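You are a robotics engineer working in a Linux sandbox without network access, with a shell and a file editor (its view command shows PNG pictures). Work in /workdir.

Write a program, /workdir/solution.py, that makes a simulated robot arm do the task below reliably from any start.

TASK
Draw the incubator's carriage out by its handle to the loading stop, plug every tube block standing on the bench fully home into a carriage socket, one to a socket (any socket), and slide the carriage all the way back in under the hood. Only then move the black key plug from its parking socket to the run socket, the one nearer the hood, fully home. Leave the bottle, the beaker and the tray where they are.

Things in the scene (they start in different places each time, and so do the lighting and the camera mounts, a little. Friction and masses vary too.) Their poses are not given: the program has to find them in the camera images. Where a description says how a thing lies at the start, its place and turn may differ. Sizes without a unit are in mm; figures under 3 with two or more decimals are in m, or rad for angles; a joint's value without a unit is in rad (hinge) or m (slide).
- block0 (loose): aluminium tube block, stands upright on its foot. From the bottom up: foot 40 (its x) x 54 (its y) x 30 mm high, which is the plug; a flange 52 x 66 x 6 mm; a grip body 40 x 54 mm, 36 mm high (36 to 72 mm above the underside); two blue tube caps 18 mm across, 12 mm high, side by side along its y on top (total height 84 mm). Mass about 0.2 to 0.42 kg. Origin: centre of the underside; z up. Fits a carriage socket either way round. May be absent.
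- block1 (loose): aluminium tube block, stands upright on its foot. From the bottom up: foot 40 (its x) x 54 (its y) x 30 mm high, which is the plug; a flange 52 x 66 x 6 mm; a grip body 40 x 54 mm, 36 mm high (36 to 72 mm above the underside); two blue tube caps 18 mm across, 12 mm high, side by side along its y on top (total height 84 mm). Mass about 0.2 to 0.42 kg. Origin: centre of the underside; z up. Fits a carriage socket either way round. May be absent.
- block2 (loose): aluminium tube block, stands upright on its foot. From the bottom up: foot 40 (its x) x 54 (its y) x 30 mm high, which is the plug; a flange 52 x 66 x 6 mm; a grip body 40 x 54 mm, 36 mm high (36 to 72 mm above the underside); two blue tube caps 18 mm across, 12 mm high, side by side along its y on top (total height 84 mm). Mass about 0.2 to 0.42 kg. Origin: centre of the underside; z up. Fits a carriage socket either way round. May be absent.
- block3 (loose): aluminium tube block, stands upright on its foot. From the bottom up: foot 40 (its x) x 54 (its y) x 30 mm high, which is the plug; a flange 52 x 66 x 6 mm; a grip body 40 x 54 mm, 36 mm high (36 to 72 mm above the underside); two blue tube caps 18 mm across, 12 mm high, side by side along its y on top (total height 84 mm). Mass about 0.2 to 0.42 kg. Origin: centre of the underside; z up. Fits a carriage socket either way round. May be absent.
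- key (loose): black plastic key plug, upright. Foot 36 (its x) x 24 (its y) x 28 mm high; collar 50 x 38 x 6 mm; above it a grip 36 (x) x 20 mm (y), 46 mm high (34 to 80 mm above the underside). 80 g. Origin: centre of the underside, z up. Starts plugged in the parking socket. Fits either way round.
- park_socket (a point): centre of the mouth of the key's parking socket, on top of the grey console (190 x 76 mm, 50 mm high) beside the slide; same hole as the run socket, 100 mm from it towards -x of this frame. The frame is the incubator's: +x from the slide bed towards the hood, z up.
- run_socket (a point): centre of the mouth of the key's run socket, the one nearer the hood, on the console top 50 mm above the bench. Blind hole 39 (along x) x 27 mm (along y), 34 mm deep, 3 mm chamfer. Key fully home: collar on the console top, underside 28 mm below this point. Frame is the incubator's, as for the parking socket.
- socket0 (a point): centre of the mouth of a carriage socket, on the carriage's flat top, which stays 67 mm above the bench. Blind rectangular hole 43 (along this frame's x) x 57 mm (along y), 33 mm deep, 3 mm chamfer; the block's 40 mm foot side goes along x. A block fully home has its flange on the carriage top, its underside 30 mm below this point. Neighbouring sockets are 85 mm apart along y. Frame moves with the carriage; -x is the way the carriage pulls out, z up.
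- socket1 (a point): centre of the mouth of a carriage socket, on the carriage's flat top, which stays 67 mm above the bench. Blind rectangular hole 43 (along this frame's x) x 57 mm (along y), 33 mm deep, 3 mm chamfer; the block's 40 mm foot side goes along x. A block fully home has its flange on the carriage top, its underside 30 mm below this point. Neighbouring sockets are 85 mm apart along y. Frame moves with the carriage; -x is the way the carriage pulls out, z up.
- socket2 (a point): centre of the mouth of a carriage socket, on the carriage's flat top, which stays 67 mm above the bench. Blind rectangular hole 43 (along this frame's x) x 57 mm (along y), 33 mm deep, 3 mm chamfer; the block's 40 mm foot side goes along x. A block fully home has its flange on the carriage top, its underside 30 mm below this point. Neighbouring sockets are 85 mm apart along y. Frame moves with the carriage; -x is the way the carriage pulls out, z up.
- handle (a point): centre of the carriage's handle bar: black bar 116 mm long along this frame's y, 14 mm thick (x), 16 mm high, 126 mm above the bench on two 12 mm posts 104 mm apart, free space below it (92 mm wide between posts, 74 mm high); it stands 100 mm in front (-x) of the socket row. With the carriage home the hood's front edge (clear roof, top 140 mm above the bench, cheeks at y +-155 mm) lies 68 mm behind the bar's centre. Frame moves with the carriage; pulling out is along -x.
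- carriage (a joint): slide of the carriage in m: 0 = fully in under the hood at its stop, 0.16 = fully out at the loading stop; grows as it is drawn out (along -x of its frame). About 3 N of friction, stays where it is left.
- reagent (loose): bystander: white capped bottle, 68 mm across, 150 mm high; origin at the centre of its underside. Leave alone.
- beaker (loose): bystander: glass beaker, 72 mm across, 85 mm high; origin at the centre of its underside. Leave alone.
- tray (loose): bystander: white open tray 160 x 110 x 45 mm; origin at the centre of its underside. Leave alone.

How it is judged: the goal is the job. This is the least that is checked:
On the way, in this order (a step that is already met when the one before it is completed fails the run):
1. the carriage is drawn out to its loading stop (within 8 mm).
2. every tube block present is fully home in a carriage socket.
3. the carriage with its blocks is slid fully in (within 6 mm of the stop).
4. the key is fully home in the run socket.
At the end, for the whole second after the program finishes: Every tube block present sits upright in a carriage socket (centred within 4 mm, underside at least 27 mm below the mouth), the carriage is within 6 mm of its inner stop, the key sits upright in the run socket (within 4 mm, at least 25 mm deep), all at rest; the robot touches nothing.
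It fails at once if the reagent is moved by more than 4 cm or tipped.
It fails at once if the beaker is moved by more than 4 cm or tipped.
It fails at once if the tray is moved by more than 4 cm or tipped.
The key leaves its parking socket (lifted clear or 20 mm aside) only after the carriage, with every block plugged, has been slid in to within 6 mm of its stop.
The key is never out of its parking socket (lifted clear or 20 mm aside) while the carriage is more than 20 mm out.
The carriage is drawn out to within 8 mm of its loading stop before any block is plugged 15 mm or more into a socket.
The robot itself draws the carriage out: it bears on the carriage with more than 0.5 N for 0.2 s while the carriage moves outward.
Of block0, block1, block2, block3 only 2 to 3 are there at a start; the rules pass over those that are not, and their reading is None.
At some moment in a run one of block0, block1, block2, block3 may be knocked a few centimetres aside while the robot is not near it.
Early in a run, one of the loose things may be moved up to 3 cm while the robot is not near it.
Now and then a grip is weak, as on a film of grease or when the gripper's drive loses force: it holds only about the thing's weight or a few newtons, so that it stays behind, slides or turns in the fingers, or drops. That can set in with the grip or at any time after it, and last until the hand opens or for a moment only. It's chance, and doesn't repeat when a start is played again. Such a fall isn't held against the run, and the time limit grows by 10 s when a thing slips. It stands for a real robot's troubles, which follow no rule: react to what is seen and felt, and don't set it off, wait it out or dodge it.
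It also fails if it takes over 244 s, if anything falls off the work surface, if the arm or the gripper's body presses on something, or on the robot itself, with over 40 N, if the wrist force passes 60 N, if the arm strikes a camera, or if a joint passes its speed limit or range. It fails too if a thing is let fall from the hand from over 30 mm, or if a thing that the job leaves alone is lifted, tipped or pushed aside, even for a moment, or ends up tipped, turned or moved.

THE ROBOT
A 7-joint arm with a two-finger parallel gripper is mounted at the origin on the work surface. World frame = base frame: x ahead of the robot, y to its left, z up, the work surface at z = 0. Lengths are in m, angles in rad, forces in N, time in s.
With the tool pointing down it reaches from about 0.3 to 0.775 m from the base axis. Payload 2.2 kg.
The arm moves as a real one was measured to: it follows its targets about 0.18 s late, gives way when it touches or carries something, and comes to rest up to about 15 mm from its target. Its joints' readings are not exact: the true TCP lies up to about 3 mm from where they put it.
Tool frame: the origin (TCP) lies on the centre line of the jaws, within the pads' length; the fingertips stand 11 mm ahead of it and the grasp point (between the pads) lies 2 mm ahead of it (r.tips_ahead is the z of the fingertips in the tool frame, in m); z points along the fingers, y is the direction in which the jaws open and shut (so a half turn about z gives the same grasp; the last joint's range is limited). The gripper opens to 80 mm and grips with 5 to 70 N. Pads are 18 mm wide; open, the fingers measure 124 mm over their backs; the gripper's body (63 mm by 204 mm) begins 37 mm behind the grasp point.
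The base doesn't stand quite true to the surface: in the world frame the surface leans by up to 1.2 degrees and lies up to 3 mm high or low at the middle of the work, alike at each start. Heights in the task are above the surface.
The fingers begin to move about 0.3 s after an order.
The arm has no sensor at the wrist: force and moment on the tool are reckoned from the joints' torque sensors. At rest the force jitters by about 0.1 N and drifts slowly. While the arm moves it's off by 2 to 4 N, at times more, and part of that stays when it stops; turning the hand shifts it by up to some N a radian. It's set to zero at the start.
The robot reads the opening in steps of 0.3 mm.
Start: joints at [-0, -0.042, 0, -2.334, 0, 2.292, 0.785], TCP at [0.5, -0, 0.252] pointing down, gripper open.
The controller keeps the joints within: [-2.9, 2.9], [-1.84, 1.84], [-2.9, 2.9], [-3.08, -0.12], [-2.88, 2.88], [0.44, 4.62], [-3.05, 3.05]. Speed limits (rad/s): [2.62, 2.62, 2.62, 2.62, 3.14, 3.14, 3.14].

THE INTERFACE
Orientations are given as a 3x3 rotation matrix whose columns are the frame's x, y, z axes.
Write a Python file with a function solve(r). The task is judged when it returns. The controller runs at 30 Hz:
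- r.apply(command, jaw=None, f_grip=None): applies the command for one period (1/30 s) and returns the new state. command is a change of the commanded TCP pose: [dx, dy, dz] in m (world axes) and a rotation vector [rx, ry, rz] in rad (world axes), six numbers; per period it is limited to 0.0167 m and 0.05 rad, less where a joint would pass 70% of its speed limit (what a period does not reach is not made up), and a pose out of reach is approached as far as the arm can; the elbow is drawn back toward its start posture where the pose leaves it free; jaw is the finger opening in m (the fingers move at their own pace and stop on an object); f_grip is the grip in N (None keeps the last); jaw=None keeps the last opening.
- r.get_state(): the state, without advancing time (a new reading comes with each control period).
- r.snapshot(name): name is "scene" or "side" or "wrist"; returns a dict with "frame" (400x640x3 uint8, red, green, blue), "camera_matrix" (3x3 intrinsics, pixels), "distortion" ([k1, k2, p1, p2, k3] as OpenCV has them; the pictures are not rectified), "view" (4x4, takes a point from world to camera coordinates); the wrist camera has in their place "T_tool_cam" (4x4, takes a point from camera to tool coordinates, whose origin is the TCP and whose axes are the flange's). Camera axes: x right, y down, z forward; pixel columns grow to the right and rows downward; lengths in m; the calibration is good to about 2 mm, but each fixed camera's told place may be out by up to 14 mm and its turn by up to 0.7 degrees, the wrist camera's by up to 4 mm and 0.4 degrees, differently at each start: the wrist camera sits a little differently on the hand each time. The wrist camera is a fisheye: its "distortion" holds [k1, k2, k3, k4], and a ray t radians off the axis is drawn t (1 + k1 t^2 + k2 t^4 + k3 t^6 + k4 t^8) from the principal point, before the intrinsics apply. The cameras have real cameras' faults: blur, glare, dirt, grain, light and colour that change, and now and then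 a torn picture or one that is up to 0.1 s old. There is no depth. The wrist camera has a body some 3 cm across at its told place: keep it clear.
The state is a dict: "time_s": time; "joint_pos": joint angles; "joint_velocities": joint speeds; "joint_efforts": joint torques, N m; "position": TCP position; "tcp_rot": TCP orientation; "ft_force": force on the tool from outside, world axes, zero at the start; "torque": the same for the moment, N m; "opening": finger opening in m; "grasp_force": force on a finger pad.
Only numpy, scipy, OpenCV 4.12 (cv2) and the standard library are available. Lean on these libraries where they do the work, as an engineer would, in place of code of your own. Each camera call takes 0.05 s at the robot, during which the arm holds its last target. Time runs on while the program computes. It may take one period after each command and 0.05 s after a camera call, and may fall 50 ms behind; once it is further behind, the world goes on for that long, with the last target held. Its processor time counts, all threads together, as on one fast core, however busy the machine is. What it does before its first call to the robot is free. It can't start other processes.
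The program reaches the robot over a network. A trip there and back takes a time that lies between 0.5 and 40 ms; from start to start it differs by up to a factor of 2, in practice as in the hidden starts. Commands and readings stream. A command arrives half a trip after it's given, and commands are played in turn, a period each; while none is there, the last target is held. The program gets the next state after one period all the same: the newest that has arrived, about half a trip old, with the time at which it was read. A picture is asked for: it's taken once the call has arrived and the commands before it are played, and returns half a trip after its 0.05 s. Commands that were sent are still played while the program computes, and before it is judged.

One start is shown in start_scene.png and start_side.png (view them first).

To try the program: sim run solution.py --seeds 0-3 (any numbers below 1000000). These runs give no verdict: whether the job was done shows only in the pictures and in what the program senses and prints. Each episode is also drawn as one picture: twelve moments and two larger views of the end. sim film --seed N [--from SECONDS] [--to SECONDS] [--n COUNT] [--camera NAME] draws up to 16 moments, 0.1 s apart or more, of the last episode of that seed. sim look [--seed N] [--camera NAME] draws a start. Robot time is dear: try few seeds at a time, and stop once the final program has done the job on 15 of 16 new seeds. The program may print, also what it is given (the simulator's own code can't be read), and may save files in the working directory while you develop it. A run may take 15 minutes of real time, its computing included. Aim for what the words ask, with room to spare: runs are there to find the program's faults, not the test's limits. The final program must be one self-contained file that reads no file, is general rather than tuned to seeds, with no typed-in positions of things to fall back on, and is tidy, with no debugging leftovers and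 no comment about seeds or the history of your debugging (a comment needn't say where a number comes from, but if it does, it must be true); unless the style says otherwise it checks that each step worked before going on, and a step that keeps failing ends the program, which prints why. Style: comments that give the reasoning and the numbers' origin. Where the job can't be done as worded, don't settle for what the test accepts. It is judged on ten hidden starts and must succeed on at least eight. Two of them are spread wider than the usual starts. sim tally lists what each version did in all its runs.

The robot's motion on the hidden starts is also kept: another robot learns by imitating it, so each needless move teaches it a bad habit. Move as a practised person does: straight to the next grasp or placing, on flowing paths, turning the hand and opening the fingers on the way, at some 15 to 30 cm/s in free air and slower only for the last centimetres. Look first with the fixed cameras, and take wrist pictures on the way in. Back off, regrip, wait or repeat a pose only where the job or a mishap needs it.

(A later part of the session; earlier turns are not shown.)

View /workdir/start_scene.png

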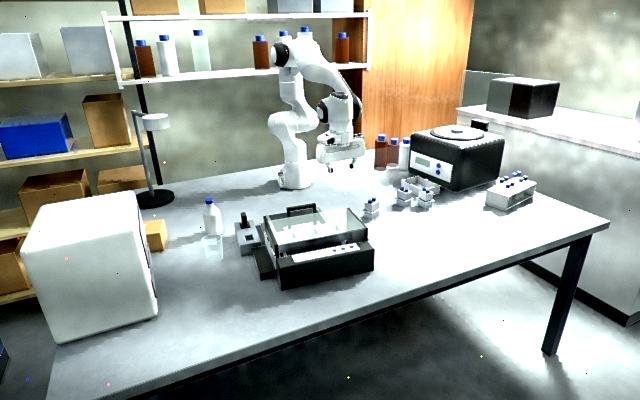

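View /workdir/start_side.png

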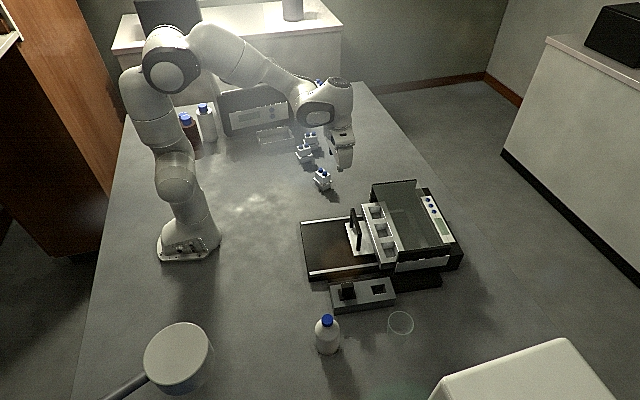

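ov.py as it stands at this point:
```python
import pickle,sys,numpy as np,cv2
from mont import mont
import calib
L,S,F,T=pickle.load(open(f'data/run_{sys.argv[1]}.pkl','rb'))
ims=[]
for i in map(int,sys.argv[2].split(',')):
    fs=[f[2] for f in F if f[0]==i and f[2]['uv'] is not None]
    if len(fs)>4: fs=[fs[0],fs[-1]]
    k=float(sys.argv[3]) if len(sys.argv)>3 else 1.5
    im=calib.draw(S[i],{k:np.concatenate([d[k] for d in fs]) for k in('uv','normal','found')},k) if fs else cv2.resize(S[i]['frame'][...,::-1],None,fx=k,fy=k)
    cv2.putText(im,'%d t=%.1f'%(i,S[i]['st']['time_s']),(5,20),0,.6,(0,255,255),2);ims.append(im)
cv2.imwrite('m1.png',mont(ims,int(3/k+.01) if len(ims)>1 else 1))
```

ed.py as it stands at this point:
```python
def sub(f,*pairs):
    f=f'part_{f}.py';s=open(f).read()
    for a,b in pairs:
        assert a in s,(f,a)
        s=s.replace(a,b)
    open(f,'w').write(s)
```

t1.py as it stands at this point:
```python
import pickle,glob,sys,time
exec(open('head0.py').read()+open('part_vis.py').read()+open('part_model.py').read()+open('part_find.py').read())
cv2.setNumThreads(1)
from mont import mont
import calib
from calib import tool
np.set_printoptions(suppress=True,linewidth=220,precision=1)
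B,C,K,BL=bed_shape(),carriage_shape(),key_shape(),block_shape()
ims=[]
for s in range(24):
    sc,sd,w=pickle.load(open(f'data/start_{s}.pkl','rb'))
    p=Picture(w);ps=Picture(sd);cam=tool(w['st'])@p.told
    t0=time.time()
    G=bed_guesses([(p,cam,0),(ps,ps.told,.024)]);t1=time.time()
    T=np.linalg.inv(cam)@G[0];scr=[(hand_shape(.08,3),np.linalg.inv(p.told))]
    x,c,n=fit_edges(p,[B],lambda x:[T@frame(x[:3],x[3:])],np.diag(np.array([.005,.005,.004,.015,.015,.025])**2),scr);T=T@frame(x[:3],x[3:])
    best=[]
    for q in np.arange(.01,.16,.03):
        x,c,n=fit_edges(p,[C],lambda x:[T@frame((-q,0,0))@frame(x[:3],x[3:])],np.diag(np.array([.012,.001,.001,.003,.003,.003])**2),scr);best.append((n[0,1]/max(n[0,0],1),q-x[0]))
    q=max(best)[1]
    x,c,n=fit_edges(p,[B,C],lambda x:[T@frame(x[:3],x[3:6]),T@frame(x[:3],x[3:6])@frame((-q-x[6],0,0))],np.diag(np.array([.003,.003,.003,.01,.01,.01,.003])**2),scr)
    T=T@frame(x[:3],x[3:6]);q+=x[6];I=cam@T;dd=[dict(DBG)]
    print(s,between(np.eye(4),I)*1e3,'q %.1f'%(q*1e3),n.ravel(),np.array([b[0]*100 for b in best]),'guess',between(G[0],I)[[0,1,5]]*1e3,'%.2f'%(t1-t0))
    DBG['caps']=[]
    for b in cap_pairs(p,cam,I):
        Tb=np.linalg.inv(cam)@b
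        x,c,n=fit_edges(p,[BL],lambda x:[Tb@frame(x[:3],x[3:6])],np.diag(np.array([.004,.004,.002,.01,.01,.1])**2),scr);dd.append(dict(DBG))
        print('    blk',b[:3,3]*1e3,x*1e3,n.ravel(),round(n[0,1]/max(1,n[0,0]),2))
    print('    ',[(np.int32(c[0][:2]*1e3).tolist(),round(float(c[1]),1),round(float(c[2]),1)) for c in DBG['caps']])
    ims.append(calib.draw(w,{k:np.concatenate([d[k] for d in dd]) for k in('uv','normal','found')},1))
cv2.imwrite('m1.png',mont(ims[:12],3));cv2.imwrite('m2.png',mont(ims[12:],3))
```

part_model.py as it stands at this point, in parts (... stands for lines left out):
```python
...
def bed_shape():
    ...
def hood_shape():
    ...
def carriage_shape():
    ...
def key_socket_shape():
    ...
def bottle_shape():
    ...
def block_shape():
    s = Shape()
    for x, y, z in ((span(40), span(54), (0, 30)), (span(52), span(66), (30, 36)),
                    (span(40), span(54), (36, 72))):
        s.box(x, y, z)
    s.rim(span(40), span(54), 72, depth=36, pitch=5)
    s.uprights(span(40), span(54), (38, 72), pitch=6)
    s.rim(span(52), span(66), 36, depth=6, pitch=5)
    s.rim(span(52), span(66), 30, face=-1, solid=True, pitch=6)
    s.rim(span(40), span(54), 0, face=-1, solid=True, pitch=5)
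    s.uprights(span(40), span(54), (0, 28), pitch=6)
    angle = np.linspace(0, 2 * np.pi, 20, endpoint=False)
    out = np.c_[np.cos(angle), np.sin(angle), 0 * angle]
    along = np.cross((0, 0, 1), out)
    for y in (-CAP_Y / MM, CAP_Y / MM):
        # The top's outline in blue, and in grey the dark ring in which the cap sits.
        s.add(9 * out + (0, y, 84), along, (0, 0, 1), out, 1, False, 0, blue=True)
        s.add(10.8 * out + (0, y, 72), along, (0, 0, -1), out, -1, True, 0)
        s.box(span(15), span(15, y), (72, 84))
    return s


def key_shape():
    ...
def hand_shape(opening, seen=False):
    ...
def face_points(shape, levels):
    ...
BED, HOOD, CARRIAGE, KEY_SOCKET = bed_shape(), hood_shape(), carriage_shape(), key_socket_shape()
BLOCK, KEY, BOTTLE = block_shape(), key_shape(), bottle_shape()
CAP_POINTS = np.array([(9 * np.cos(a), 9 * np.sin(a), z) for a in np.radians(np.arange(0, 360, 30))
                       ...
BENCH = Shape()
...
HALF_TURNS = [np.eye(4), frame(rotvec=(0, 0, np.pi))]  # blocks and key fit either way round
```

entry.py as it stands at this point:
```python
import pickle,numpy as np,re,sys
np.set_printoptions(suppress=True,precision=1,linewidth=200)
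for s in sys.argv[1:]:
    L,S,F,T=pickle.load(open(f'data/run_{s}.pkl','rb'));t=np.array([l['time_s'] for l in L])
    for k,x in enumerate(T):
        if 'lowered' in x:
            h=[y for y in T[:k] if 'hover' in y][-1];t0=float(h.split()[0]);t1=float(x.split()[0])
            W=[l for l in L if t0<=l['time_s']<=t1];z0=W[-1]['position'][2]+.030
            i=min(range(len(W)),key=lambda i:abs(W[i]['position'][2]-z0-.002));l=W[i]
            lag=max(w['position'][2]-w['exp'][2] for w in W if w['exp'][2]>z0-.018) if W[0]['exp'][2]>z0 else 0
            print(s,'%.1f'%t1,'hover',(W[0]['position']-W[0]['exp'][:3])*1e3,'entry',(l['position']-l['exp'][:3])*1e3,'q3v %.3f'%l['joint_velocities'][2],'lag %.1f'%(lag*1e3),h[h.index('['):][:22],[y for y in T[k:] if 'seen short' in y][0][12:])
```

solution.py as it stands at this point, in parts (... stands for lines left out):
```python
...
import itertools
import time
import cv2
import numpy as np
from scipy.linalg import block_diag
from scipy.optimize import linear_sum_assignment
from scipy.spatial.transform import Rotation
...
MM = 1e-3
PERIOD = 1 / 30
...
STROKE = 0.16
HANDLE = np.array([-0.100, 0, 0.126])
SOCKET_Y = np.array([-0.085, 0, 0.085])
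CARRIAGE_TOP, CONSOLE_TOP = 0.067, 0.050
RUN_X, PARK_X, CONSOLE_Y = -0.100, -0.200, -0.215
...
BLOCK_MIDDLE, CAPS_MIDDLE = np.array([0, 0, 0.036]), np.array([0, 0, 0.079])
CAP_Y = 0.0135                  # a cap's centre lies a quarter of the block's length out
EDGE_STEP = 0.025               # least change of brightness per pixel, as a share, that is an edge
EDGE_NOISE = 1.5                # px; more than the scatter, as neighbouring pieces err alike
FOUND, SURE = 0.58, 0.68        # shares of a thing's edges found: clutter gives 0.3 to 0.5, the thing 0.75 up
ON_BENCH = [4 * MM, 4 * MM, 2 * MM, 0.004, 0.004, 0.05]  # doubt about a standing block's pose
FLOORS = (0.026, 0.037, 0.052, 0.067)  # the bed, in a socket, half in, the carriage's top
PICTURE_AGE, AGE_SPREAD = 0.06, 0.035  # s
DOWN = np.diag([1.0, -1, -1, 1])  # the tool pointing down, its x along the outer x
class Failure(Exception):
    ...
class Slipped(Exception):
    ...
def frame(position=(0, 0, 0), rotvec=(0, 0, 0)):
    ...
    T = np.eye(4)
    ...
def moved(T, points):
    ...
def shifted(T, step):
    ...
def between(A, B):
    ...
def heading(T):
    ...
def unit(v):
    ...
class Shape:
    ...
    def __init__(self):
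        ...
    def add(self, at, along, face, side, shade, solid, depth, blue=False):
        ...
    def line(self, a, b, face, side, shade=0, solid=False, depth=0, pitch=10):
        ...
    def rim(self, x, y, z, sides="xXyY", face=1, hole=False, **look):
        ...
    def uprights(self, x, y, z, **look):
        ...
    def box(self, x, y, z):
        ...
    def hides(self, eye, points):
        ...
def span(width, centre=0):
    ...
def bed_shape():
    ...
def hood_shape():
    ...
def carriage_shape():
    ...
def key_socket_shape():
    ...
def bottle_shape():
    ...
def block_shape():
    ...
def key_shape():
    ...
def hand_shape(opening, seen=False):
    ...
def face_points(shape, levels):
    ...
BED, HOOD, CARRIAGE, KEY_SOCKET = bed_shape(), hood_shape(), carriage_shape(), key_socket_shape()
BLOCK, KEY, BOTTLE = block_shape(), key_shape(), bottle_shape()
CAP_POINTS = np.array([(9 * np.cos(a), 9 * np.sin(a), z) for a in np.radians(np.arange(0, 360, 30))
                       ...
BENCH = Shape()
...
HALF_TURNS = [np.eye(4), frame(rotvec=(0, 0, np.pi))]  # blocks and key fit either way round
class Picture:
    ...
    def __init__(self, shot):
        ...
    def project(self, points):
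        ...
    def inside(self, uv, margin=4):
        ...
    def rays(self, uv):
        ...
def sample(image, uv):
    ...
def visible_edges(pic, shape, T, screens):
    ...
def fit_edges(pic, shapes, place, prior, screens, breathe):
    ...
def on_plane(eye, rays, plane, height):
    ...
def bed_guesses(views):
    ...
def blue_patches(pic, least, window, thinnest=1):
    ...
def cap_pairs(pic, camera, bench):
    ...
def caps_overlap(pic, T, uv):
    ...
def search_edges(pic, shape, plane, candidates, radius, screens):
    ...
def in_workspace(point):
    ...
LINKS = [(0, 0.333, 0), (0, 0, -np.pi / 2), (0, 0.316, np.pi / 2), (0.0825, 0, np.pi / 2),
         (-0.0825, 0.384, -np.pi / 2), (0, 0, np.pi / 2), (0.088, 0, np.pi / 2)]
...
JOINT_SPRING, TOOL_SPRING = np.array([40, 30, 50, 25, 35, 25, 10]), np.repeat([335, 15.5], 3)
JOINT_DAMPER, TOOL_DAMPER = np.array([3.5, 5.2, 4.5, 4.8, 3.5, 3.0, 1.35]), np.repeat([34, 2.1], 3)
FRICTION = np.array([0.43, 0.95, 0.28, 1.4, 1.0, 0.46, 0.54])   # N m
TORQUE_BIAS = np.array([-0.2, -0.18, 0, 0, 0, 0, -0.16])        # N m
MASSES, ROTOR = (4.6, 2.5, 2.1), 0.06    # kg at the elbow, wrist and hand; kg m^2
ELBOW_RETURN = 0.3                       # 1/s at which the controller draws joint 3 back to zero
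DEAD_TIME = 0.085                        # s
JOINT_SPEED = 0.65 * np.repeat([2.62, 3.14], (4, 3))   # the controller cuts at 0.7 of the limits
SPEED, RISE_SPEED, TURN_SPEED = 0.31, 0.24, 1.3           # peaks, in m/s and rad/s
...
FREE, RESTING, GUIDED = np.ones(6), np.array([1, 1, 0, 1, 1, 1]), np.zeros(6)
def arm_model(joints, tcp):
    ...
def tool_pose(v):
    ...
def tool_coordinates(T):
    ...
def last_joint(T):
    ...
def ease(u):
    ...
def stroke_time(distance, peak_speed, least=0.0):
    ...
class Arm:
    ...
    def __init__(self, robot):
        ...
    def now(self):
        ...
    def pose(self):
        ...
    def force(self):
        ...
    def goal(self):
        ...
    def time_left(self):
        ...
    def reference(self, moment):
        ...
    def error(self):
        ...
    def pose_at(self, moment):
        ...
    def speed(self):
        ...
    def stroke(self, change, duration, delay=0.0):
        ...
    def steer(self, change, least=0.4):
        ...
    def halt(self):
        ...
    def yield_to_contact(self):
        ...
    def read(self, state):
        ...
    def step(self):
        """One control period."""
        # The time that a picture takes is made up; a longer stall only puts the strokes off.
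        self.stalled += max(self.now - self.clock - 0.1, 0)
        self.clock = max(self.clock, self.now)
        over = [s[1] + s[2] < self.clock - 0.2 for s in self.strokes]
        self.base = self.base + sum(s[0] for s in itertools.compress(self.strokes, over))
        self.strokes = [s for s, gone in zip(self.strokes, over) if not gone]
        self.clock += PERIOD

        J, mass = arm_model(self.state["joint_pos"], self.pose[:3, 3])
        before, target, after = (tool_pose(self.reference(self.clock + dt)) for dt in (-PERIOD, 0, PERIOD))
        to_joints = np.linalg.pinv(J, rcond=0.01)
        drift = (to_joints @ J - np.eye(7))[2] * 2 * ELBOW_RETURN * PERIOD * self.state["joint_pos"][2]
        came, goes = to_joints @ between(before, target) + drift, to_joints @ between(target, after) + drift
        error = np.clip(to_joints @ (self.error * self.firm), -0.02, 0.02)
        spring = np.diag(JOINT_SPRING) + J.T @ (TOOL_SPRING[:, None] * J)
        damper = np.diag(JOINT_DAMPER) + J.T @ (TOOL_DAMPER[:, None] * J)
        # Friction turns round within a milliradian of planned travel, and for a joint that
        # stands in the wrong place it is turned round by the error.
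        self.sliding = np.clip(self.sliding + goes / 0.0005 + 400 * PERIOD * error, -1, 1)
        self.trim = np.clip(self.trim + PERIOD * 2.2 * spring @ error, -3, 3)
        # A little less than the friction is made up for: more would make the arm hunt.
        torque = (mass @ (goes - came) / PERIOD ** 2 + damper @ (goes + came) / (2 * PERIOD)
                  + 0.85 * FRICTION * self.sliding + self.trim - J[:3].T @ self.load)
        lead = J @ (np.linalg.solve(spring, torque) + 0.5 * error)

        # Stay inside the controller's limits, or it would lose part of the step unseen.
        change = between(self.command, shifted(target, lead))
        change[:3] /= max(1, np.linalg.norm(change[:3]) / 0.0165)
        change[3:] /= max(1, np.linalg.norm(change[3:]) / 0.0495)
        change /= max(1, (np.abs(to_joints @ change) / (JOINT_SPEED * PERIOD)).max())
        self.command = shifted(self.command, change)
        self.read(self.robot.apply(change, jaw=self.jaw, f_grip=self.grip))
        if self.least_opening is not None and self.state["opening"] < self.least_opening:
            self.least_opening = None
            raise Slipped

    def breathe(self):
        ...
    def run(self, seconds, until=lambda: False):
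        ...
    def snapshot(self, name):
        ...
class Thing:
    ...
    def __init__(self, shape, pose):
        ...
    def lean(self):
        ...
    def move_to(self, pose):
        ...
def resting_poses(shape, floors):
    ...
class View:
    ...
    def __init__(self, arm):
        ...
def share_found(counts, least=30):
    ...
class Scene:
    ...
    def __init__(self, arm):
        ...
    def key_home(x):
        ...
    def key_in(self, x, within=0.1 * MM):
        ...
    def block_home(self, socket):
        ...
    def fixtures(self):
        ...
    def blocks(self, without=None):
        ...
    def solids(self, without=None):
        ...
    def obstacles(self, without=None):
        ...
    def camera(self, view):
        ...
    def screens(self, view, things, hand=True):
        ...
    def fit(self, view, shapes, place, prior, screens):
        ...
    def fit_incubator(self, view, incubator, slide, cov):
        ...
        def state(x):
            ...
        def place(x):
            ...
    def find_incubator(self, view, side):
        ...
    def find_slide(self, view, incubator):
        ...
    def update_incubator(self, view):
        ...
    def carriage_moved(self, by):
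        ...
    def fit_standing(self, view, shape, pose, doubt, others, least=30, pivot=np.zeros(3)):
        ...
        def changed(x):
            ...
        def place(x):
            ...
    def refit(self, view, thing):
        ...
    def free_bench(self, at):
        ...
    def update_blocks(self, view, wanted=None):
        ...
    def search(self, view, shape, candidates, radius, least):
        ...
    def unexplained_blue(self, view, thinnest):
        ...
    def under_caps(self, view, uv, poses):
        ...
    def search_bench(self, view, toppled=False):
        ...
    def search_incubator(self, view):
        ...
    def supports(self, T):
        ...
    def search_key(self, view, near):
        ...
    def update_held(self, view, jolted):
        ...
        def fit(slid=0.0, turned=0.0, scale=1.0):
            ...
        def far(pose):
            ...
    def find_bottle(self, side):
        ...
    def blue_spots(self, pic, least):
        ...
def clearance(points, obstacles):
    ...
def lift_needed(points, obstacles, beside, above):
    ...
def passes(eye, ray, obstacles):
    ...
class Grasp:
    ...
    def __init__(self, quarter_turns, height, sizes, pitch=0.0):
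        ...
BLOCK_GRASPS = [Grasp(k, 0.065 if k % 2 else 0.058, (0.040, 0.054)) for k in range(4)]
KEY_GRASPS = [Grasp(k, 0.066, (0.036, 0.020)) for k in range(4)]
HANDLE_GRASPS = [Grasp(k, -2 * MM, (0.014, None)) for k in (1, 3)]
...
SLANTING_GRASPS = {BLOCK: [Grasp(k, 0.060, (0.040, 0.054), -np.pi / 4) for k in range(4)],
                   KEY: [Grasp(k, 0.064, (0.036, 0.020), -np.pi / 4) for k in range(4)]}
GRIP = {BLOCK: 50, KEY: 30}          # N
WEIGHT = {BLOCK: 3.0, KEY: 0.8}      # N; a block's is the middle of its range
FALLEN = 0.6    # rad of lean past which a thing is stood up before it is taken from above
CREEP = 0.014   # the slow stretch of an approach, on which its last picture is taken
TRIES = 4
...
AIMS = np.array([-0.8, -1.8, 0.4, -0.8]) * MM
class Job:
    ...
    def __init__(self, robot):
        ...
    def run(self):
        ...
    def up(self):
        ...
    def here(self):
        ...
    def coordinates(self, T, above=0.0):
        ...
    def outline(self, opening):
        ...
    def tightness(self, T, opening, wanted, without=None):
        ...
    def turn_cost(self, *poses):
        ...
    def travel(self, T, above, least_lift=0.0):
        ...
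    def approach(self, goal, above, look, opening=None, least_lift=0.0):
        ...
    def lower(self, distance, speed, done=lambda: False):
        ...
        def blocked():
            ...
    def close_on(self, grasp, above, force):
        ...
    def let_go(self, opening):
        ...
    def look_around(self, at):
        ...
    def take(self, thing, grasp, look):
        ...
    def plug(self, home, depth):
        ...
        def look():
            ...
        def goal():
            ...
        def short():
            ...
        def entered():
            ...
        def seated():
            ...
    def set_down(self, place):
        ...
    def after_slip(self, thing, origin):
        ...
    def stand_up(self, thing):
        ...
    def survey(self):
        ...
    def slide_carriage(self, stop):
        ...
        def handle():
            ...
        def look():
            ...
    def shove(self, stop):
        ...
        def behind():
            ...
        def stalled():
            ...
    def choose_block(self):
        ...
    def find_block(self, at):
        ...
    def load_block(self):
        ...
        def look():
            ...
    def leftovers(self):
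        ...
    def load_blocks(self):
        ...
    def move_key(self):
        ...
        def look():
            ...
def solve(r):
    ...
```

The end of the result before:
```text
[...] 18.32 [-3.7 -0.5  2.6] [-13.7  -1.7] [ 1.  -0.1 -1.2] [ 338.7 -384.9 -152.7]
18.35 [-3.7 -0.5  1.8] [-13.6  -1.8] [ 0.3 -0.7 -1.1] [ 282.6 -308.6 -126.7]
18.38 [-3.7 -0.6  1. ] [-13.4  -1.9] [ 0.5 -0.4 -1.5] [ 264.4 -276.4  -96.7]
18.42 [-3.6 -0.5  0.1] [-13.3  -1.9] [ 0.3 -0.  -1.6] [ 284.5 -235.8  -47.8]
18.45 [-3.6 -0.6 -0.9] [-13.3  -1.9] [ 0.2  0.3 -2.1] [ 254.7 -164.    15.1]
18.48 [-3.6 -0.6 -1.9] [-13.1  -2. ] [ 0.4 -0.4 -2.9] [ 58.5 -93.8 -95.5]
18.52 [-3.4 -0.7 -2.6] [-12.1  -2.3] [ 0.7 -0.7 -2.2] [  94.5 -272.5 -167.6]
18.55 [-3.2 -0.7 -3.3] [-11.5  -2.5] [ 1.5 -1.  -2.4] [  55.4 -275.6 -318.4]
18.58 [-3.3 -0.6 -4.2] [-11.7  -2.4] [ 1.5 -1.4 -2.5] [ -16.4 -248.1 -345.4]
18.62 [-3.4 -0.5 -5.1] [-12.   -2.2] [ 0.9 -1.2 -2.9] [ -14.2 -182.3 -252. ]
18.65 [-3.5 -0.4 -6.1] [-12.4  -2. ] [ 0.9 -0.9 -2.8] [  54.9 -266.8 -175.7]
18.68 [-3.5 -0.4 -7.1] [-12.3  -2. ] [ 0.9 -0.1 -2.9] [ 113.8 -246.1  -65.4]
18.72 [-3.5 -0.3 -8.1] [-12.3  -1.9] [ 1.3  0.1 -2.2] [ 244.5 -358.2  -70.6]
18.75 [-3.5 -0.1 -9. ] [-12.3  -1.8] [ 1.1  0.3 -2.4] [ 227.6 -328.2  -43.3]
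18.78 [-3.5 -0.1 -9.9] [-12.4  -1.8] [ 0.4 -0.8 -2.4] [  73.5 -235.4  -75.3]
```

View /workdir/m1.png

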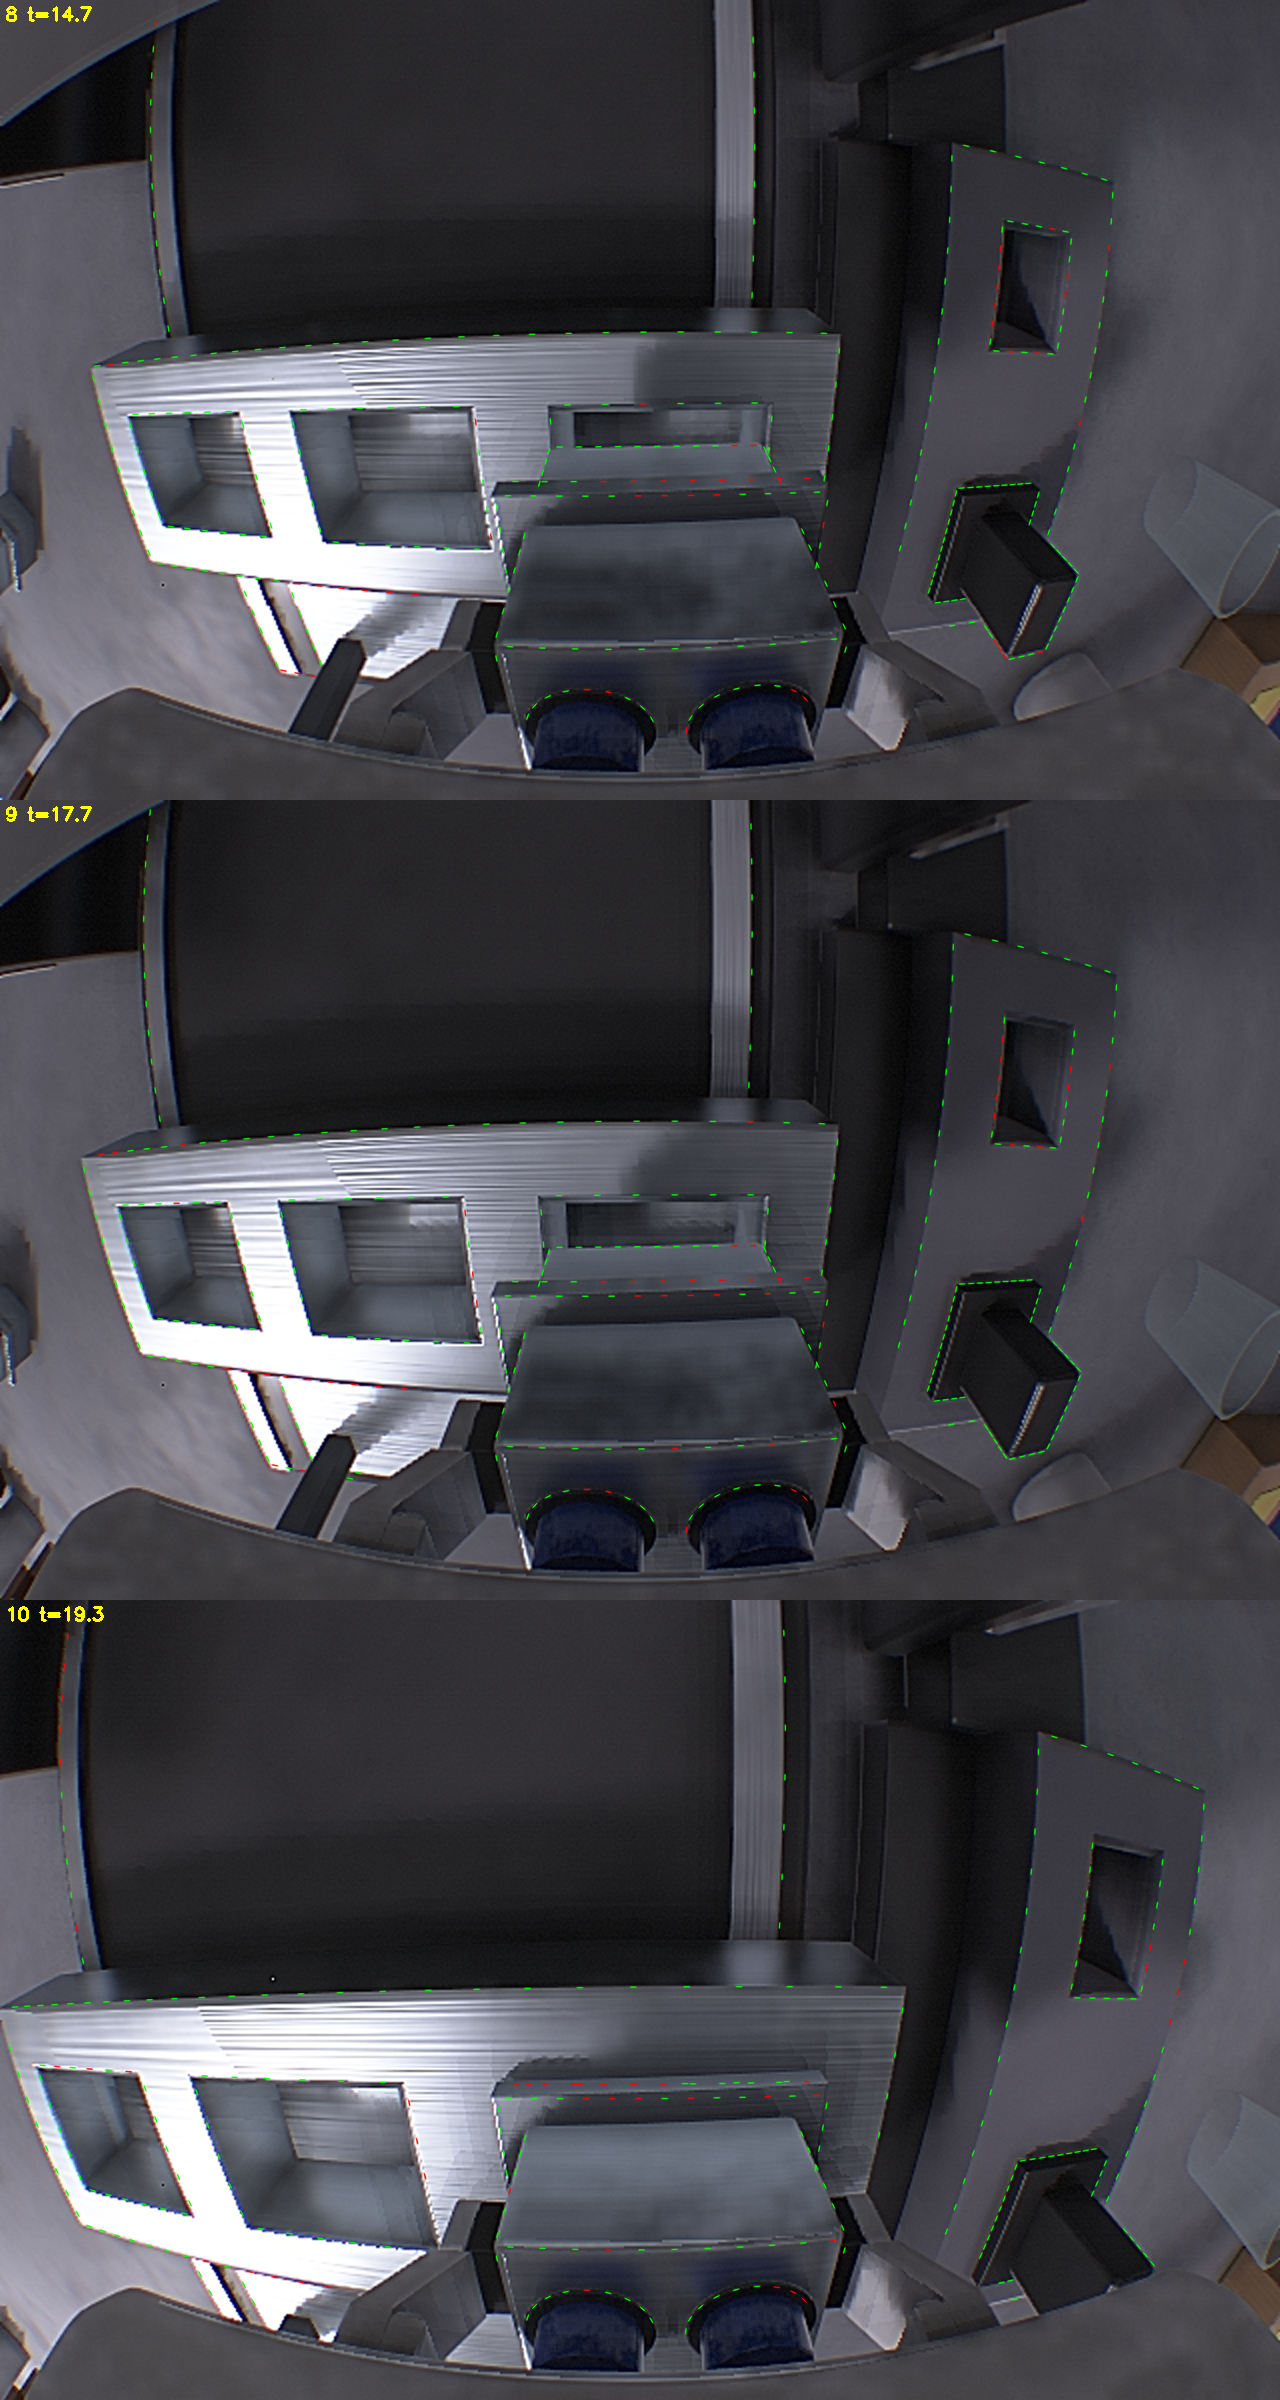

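```bash
cd /workdir; export OPENBLAS_NUM_THREADS=1; cat > prof.py <<'P'
import pickle,numpy as np,re,sys,cv2
import dev as s
np.set_printoptions(suppress=True,precision=1,linewidth=200)
rows=[]
for seed in (14,15,16,17,18,19,20,22):
    L,S,F,T=pickle.load(open(f'data/run_{seed}.pkl','rb'))
    done=0
    for k,x in enumerate(T):
        if 'hover seen True' in x and 'grip 30' not in T[k-2] and 'held[' in T[k-2] and float(T[k-2].split('grip')[1])>40:
            i=int(re.search(r'held\[(\d+)',T[k-2])[1]); first=[y for y in T if f'held[{i}]' in y][0]
            at=np.array(first.split('at [')[1].split(']')[0].split(),float)*1e-3
            m=np.array(T[k-1].split('mount [')[1].split(']')[0].split(),float)*1e-3
            pic=s.Picture(S[i]);C=np.linalg.inv(pic.told@s.frame(m[:3],m[3:]))
            P=s.frame(at)@s.DOWN
            sg=np.sign(pic.told[0,3])
            # zero pitch: x at the grip height
            pitch=float(first.split('dx [')[1].split(']')[0].split()[4])*1e-3
            P[0,3]-=pitch*.05
            v=np.linspace(215,355,561)
            ys=np.linspace(-.018,.018,15)
            E=np.array([(20,0),(26,30),(26,36),(20,36),(20,72)])*1e-3
            uv=np.array([pic.project(s.moved(C@P,[(sg*e[0],y,e[1]) for y in ys]))[0] for e in E])
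            g=S[i]['frame'][...,1].astype(np.float32)
            o=np.linspace(-7,7,57);row=[]
            for u in uv:
                pr=s.sample(g,u[:,None]+o[:,None]*np.array([0,1.])).mean(0)
                im=np.full((110,57*5,3),255,np.uint8);pr=(pr-pr.min())/max(np.ptp(pr),15)
                for t in range(-7,8): cv2.line(im,(int((t+7)*20),0),(int((t+7)*20),110),(0,0,255) if t==0 else (225,225,225))
                cv2.polylines(im,[np.c_[np.arange(57)*5,105-pr*100].astype(np.int32)],False,(0,0,0),2);im[-1]=0;im[:,-2:]=0;row.append(im)
            cv2.putText(row[0],f'{seed}/{i}',(2,14),0,.5,(200,0,0));rows.append(np.hstack(row))
            sc=[np.linalg.norm(pic.project(s.moved(C@P,[(sg*(e[0]+.001),0,e[1])]))[0]-pic.project(s.moved(C@P,[(sg*e[0],0,e[1])]))[0]) for e in E]
print(sg,sc);cv2.imwrite('m1.png',np.vstack(rows[:15]))
P
python3 prof.py
```

View /workdir/m1.png

```text
1.0 [np.float64(1.8196364354501338), np.float64(2.2076877327590405), np.float64(2.2807722047158037), np.float64(2.167808879030095), np.float64(2.4479271300965397)]
```

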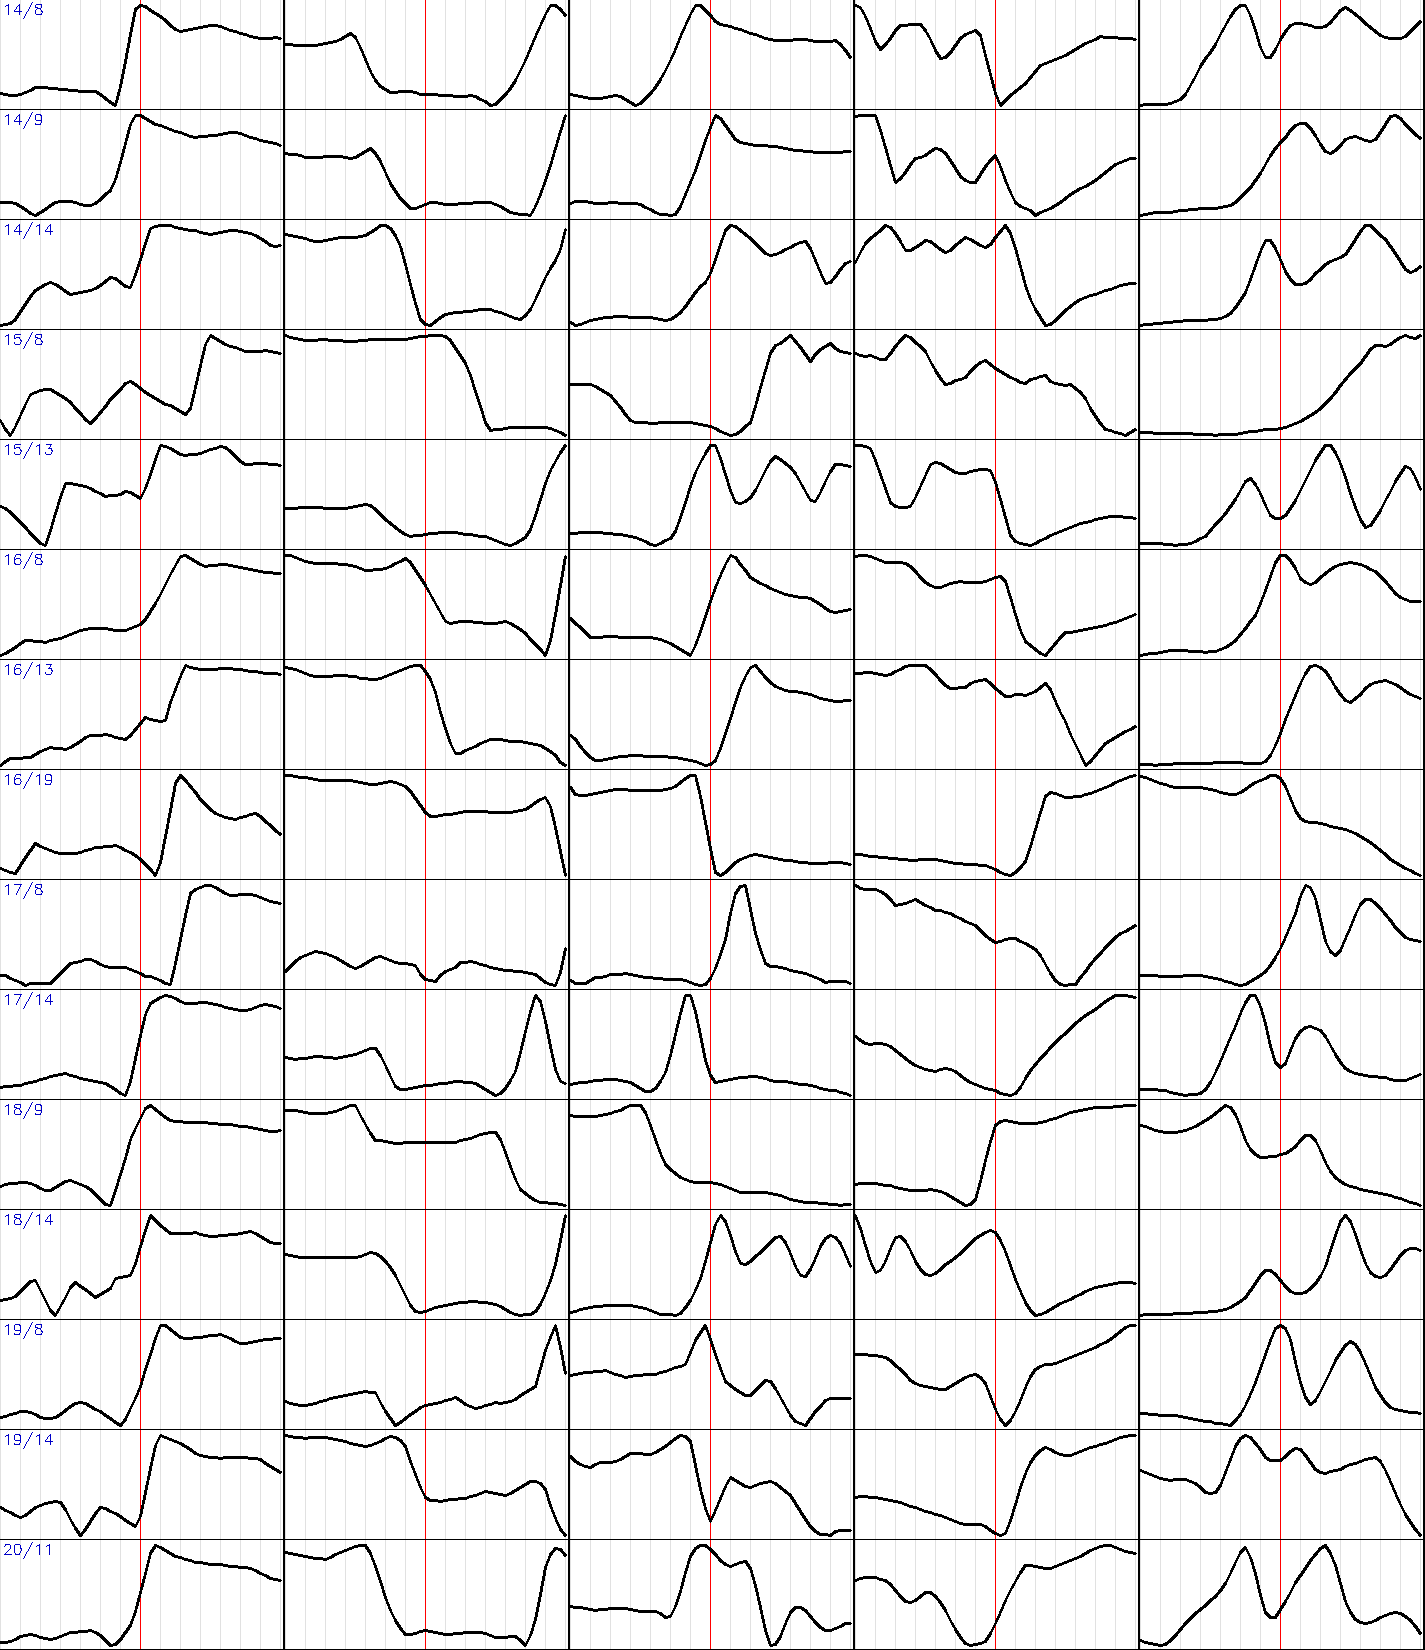

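```bash
cd /workdir; export OPENBLAS_NUM_THREADS=1; nproc; cat > cal.py <<'P'
import pickle,numpy as np,re,sys,cv2
from multiprocessing import Pool
import dev as s
from dev import span,MM,CAP_Y
np.set_printoptions(suppress=True,precision=2,linewidth=200)
D=[]
num=lambda x,k:np.array(x.split(k+' [')[1].split(']')[0].split(),float)*1e-3
for seed in (4,14,15,16,17,18,19,20,22):
    L,S,F,T=pickle.load(open(f'data/run_{seed}.pkl','rb'))
    for k,x in enumerate(T):
        if 'hover seen True' in x and 'held[' in T[k-2] and float(T[k-2].split('grip')[1])>40:
            i=int(re.search(r'held\[(\d+)',T[k-2])[1]); first=[y for y in T if f'held[{i}]' in y][0]
            m=num(T[k-1],'mount');pic=s.Picture(S[i]);C=np.linalg.inv(pic.told@s.frame(m[:3],m[3:]))
            at=num(first,'at');D.append((seed,i,pic,C,s.frame((0,at[1],.059))@s.DOWN,at))
def shape(p):
    fx,fy,gx,gy,bx,by,ring,top=p
    q=s.Shape()
    for x, y, z in ((span(40-2*fx), span(54-2*fy), (0, 30)), (span(52-2*gx), span(66-2*gy), (30, 36)),(span(40-2*bx), span(54-2*by), (36, 72))): q.box(x,y,z)
    q.rim(span(40-2*bx-2*top), span(54-2*by-2*top), 72, depth=36, pitch=5)
    q.uprights(span(40-2*bx), span(54-2*by), (38, 72), pitch=6)
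    q.rim(span(52-2*gx), span(66-2*gy), 36, depth=6, pitch=5)
    q.rim(span(52-2*gx), span(66-2*gy), 30, face=-1, solid=True, pitch=6)
    q.rim(span(40-2*fx), span(54-2*fy), 0, face=-1, solid=True, pitch=5)
    q.uprights(span(40-2*fx), span(54-2*fy), (0, 28), pitch=6)
    angle = np.linspace(0, 2 * np.pi, 20, endpoint=False);out = np.c_[np.cos(angle), np.sin(angle), 0 * angle];along = np.cross((0, 0, 1), out)
    for y in (-13.5,13.5):
        q.add(9 * out + (0, y, 84), along, (0, 0, 1), out, 1, False, 0, blue=True)
        q.add((10.8+ring) * out + (0, y, 72), along, (0, 0, -1), out, -1, True, 0)
        q.box(span(15), span(15, y), (72, 84))
    return q
def ev(p,show=False):
    q=shape(p);R=[]
    for seed,i,pic,C,P,at in D:
        x,_,c=s.fit_edges(pic,[q],lambda x:[C@s.frame(x[:3],x[3:])@P],np.diag(np.array([2e-3,1.2e-3,2e-3,.007,.015,.01])**2),[(s.hand_shape(.054,True),C)],lambda:0)
        R.append([c[0,1]/c[0,0],*((s.frame(x[:3],x[3:])@P)[:3,3]*1e3),x[4]*1e3])
        if show: print(seed,i,np.array(R[-1]),at*1e3)
    return np.array(R)
if __name__=='__main__':
    p=np.zeros(8);R=ev(p);print(len(D),R.mean(0),R.std(0))
    with Pool() as pool:
      for it in range(3):
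        for j in (2,0,4,7,6,1,3,5):
            c=[p+d*np.eye(8)[j] for d in (-1,-.5,0,.5,1)];r=[x.mean(0)[0] for x in pool.map(ev,c)];p=c[int(np.argmax(r))]
            print(j,np.array(r)*100)
        R=ev(p);print(p,R.mean(0),R.std(0),flush=True)
P
python3 cal.py
```

```text
4
21 [ 0.75  0.66 -0.29 57.74  4.22] [0.08 0.77 0.68 0.97 3.19]
2 [88.59 86.22 74.77 72.85 74.93]
0 [87.3  88.69 88.59 85.34 80.43]
4 [85.47 87.69 88.69 88.06 89.1 ]
7 [87.31 88.01 89.1  89.57 84.95]
6 [76.45 84.83 89.57 84.08 79.29]
1 [87.64 88.67 89.57 90.5  88.51]
3 [87.01 89.59 90.5  89.26 86.26]
5 [81.58 88.43 90.5  82.81 81.29]
[-0.5  0.5 -1.   0.   1.   0.   0.   0.5] [ 0.91  0.24 -0.34 57.46 -2.91] [0.05 0.72 0.66 0.91 4.87]
2 [70.15 82.29 90.5  89.86 79.68]
0 [84.79 89.94 90.5  88.89 83.38]
4 [89.04 90.88 90.5  85.63 81.28]
7 [89.05 88.05 90.88 88.26 84.92]
6 [78.02 85.02 90.88 88.65 79.28]
1 [88.99 90.16 90.88 88.69 87.71]
3 [87.82 89.47 90.88 89.25 86.4 ]
5 [82.74 87.23 90.88 87.34 83.22]
[-0.5  0.5 -1.   0.   0.5  0.   0.   0.5] [ 0.91  0.18 -0.31 57.65 -0.53] [0.04 0.73 0.68 0.92 5.16]
2 [72.98 86.03 90.88 87.65 77.31]
0 [84.22 90.38 90.88 89.9  85.18]
4 [86.34 89.04 90.88 90.5  85.63]
7 [89.05 88.05 90.88 88.26 84.92]
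6 [78.02 85.02 90.88 88.65 79.28]
1 [88.99 90.16 90.88 88.69 87.71]
3 [87.82 89.47 90.88 89.25 86.4 ]
5 [82.74 87.23 90.88 87.34 83.22]
[-0.5  0.5 -1.   0.   0.5  0.   0.   0.5] [ 0.91  0.18 -0.31 57.65 -0.53] [0.04 0.73 0.68 0.92 5.16]
```

```bash
cd /workdir; export OPENBLAS_NUM_THREADS=1; head -c 900 t5.py; cat > cal2.py <<'P'
from cal import *
import types
E=[]
for seed in (4,14,15,16,17,18,19,20,21,22):
    L,S,F,T=pickle.load(open(f'data/run_{seed}.pkl','rb'))
    for k,x in enumerate(T):
        if 'hover seen True' in x and 'stand[' in T[k-1] and 'inc[' in T[k-2] and 'closed 53' in T[k+1]:
            i=int(re.search(r'stand\[(\d+)',T[k-1])[1])
            m=num(T[k-2],'mount');pic=s.Picture(S[i]);C=np.linalg.inv(pic.told@s.frame(m[:3],m[3:]))
            P=s.frame((0,0,.107))@s.DOWN
            x,_,c=s.fit_edges(pic,[s.BLOCK],lambda x:[C@P@s.frame(x[:3],x[3:])],np.diag(np.array([4e-3,4e-3,4e-3,.007,.007,.03])**2),[(s.hand_shape(.078,True),C)],lambda:0)
            if c[0,1]>.7*c[0,0]:E.append((pic,C,P@s.frame(x[:3],x[3:])))
G=[]
for seed in (4,14,15,16,17,18,19,20,21,22):
    L,S,F,T=pickle.load(open(f'data/run_{seed}.pkl','rb'));d=S[1];st=d['st2'];P=np.eye(4);P[:3,:3]=st['tcp_rot'];P[:3,3]=st['position']
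    arm=types.SimpleNamespace(pose=P,breathe=lambda:0,state=st,snapshot=lambda n:s.Picture(d),pose_at=lambda t:(P,np.zeros(6)))
    c=s.Scene(arm);v=s.View(arm);c.find_incubator(v,s.Picture(S[0]));c.update_blocks(v)
    for b in c.loose: G.append((v.pic,np.linalg.inv(c.camera(v))@c.incubator,b.pose))
def ev2(p):
    q=shape(p);out=[]
    for H in (E,G):
      R=[]
      for pic,C,P in H:
        x,_,c=s.fit_edges(pic,[q],lambda x:[C@P@s.frame(x[:3],x[3:])],np.diag(np.array([2e-3,2e-3,2e-3,.004,.004,.02])**2),[(s.hand_shape(.078,True),C)] if H is E else [],lambda:0)
        R.append(c[0,1]/c[0,0])
      out.append(np.mean(R))
    return np.array([ev(p)[:,0].mean(),*out])*100
if __name__=='__main__':
    print(len(E),len(G))
    with Pool() as pool:
      for p in (np.array([-.5,.5,-1,0,.5,0,0,.5]),np.array([.5,.5,0,0,1,0,-.5,.5])):
        print('start',ev2(p*0),ev2(p))
        for it in range(2):
          for j in (2,0,4,7,6,1,3,5):
            c=[p+d*np.eye(8)[j] for d in (-.8,-.4,0,.4)] if it==0 else [p+d*np.eye(8)[j] for d in (-.25,0,.25,.5)]
            r=np.array(pool.map(ev2,c));p=c[int(np.argmax(r.sum(1)))]
          print(p,ev2(p),ev(p).mean(0),flush=True)
P
python3 cal2.py; python3 ov.py 22 6,12 3
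```

```text
import pickle,sys,time,dev
from dev import *
class Fake:
    def __init__(s,sn): s.sn={a['name']:a for a in sn}
    def get_state(s): return s.sn['wrist']['st']
    def snapshot(s,n): return s.sn[n]
UP=[frame(rotvec=(0,0,a)) for a in np.arange(0,np.pi,np.pi/18)]
for s in range(24):
    sn=pickle.load(open(f'data/start_{s}.pkl','rb'));arm=Arm(Fake(sn));sc=Scene(arm)
    a,b=arm.snapshot('scene'),arm.snapshot('side');v=View(arm);sc.find_incubator(v,b);sc.update_blocks(v);sc.find_bottles(b)
    cam=sc.camera(v);plane=np.linalg.inv(cam)@sc.incubator;known=list(sc.loose);out=[]
    fixed=[o for o in sc.obstacles() if o[0] is not BLOCK]
    # test the colour-free search on known blocks, started 15 mm off
    errs=[]
    for k in known:
        t0=time.process_time();G=search_edges(v.pic,BLOCK,plane,k.pose[:3,3]*(1,1,0)+(.01,-.011,0),UP,.026,sc.screens(v,sc.solids(k)));dt=time.process_time()-t019 21
start [74.77 85.98 86.09] [90.88 89.54 86.47]
[-0.1  0.5 -1.   0.   0.5  0.   0.   0.5] [90.27 89.38 87.47] [ 0.9   0.42 -0.3  57.72  3.44]
[ 0.15  0.5  -0.75  0.    0.5   0.    0.    0.5 ] [91.1  88.5  88.62] [ 0.91  0.72 -0.31 57.68  5.99]
start [74.77 85.98 86.09] [89.36 85.68 90.32]
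[ 0.9  0.5  0.   0.   1.4  0.  -0.5  0.5] [90.15 87.38 90.21] [ 0.9   1.52 -0.35 57.64  6.95]
[ 0.65  0.5   0.    0.    1.4   0.   -0.25  0.5 ] [91.15 87.2  89.94] [ 0.91  1.47 -0.37 57.37  5.72]
```

```bash
cd /workdir; export OPENBLAS_NUM_THREADS=1; cat > cal3.py <<'P'
from cal2 import *
c=[np.array(p) for p in ([.65,.5,0,0,1.4,0,-.25,.5],[.6,.6,0,0,.7,.7,-.25,.6],[.7,.7,0,0,1,1,-.5,.5],[.7,.7,0,0,.5,.5,-.3,1],[.7,.7,0,0,1.4,0,-.4,.5],[.7,.7,0,0,1,.3,-.4,.7],[1,1,0,0,1,1,-.6,.7],[.7,.7,0,0,1.5,0.5,-.4,0.3])]
with Pool() as pool:
    for p,r,h in zip(c,pool.map(ev2,c),pool.map(ev,c)): print(p,r,h.mean(0),h.std(0))
P
python3 cal3.py
```

```text
[ 0.65  0.5   0.    0.    1.4   0.   -0.25  0.5 ] [91.15 87.2  89.94] [ 0.91  1.47 -0.37 57.37  5.72] [0.06 0.73 0.67 0.88 4.63]
[ 0.6   0.6   0.    0.    0.7   0.7  -0.25  0.6 ] [87.86 85.22 90.54] [ 0.88  1.74 -0.41 56.73  2.63] [0.04 0.75 0.66 0.93 4.43]
[ 0.7  0.7  0.   0.   1.   1.  -0.5  0.5] [79.66 80.49 90.68] [ 0.8   1.56 -0.36 57.31  4.12] [0.05 0.78 0.62 1.   3.75]
[ 0.7  0.7  0.   0.   0.5  0.5 -0.3  1. ] [86.55 84.8  90.64] [ 0.87  1.6  -0.39 57.23  5.94] [0.04 0.73 0.66 0.94 4.23]
[ 0.7  0.7  0.   0.   1.4  0.  -0.4  0.5] [90.16 87.35 90.3 ] [ 0.9   1.45 -0.35 57.52  5.52] [0.06 0.72 0.67 0.89 4.47]
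[ 0.7  0.7  0.   0.   1.   0.3 -0.4  0.7] [88.58 85.98 90.64] [ 0.89  1.56 -0.36 57.26  4.37] [0.05 0.73 0.65 0.91 4.29]
[ 1.   1.   0.   0.   1.   1.  -0.6  0.7] [77.68 81.23 90.62] [ 0.78  1.62 -0.35 57.58  6.89] [0.05 0.78 0.66 0.95 3.95]
[ 0.7  0.7  0.   0.   1.5  0.5 -0.4  0.3] [87.51 83.62 90.69] [ 0.88  1.67 -0.44 57.03  2.65] [0.05 0.72 0.65 0.91 4.29]
```

```bash
cd /workdir; export OPENBLAS_NUM_THREADS=1; python3 - <<'P'
from ed import sub
s=open('part_model.py').read()
a=s.index("    for x, y, z in ((span(40), span(54), (0, 30))");b=s.index("    angle = np.linspace(0, 2 * np.pi, 20")
s=s[:a]+'''    # The outlines of foot and body lie up to 2 mm inside the given sizes; these values fitted
    # some sixty pictures of held and standing blocks best.
    foot, flange, body = (span(38.7), span(53)), (span(52), span(66)), (span(37.2), span(54))
    s.box(*foot, (0, 30))
    s.box(*flange, (30, 36))
    s.box(*body, (36, 72))
    s.rim(*foot, 0, face=-1, solid=True, pitch=5)
    s.uprights(*foot, (0, 28), pitch=6)
    s.rim(*flange, 30, face=-1, solid=True, pitch=6)
    s.rim(*flange, 36, depth=6, pitch=5)
    s.uprights(*body, (38, 72), pitch=6)
    s.rim(span(36.2), span(53), 72, depth=36, pitch=5)
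'''+s[b:].replace("10.8 * out","10.55 * out")
open('part_model.py','w').write(s)
sub('arm',('''        # A little less than the friction''','''        if np.abs(self.trim).max() > 2.2 and np.linalg.norm(self.force - self.load) < 8:
            # Twice what the model ever lacks, yet nothing is touched: the controller has cut
            # steps short at a limit, and its target is not where it was thought to be.
            lost = J @ np.linalg.solve(spring, self.trim - TORQUE_BIAS)
            self.command, self.trim = shifted(self.command, -lost), TORQUE_BIAS.copy()
        # A little less than the friction'''))
import pickle,numpy as np
for s in (4,14,15,16,17,18,19,20,22):
    L=pickle.load(open(f'data/run_{s}.pkl','rb'))[0];print(s,np.round(np.abs([l['trim']*100 for l in L]).max(0),1))
P
```

```text
4 [1.3 0.9 1.6 1.1 0.7 0.8 0.4]
14 [1.9 1.4 1.6 1.2 0.6 0.7 0.6]
15 [1.5 0.7 1.6 1.3 0.6 0.7 0.4]
16 [1.7 1.3 2.1 1.1 0.9 0.5 0.6]
17 [1.2 1.1 1.3 1.2 0.6 0.5 0.4]
18 [1.2 1.2 1.9 1.2 0.7 0.7 0.4]
19 [1.6 1.  2.5 1.  1.4 0.7 0.6]
20 [1.5 3.  1.7 3.  0.9 1.5 0.4]
22 [1.8 1.  1.9 1.1 0.6 0.8 0.6]
```

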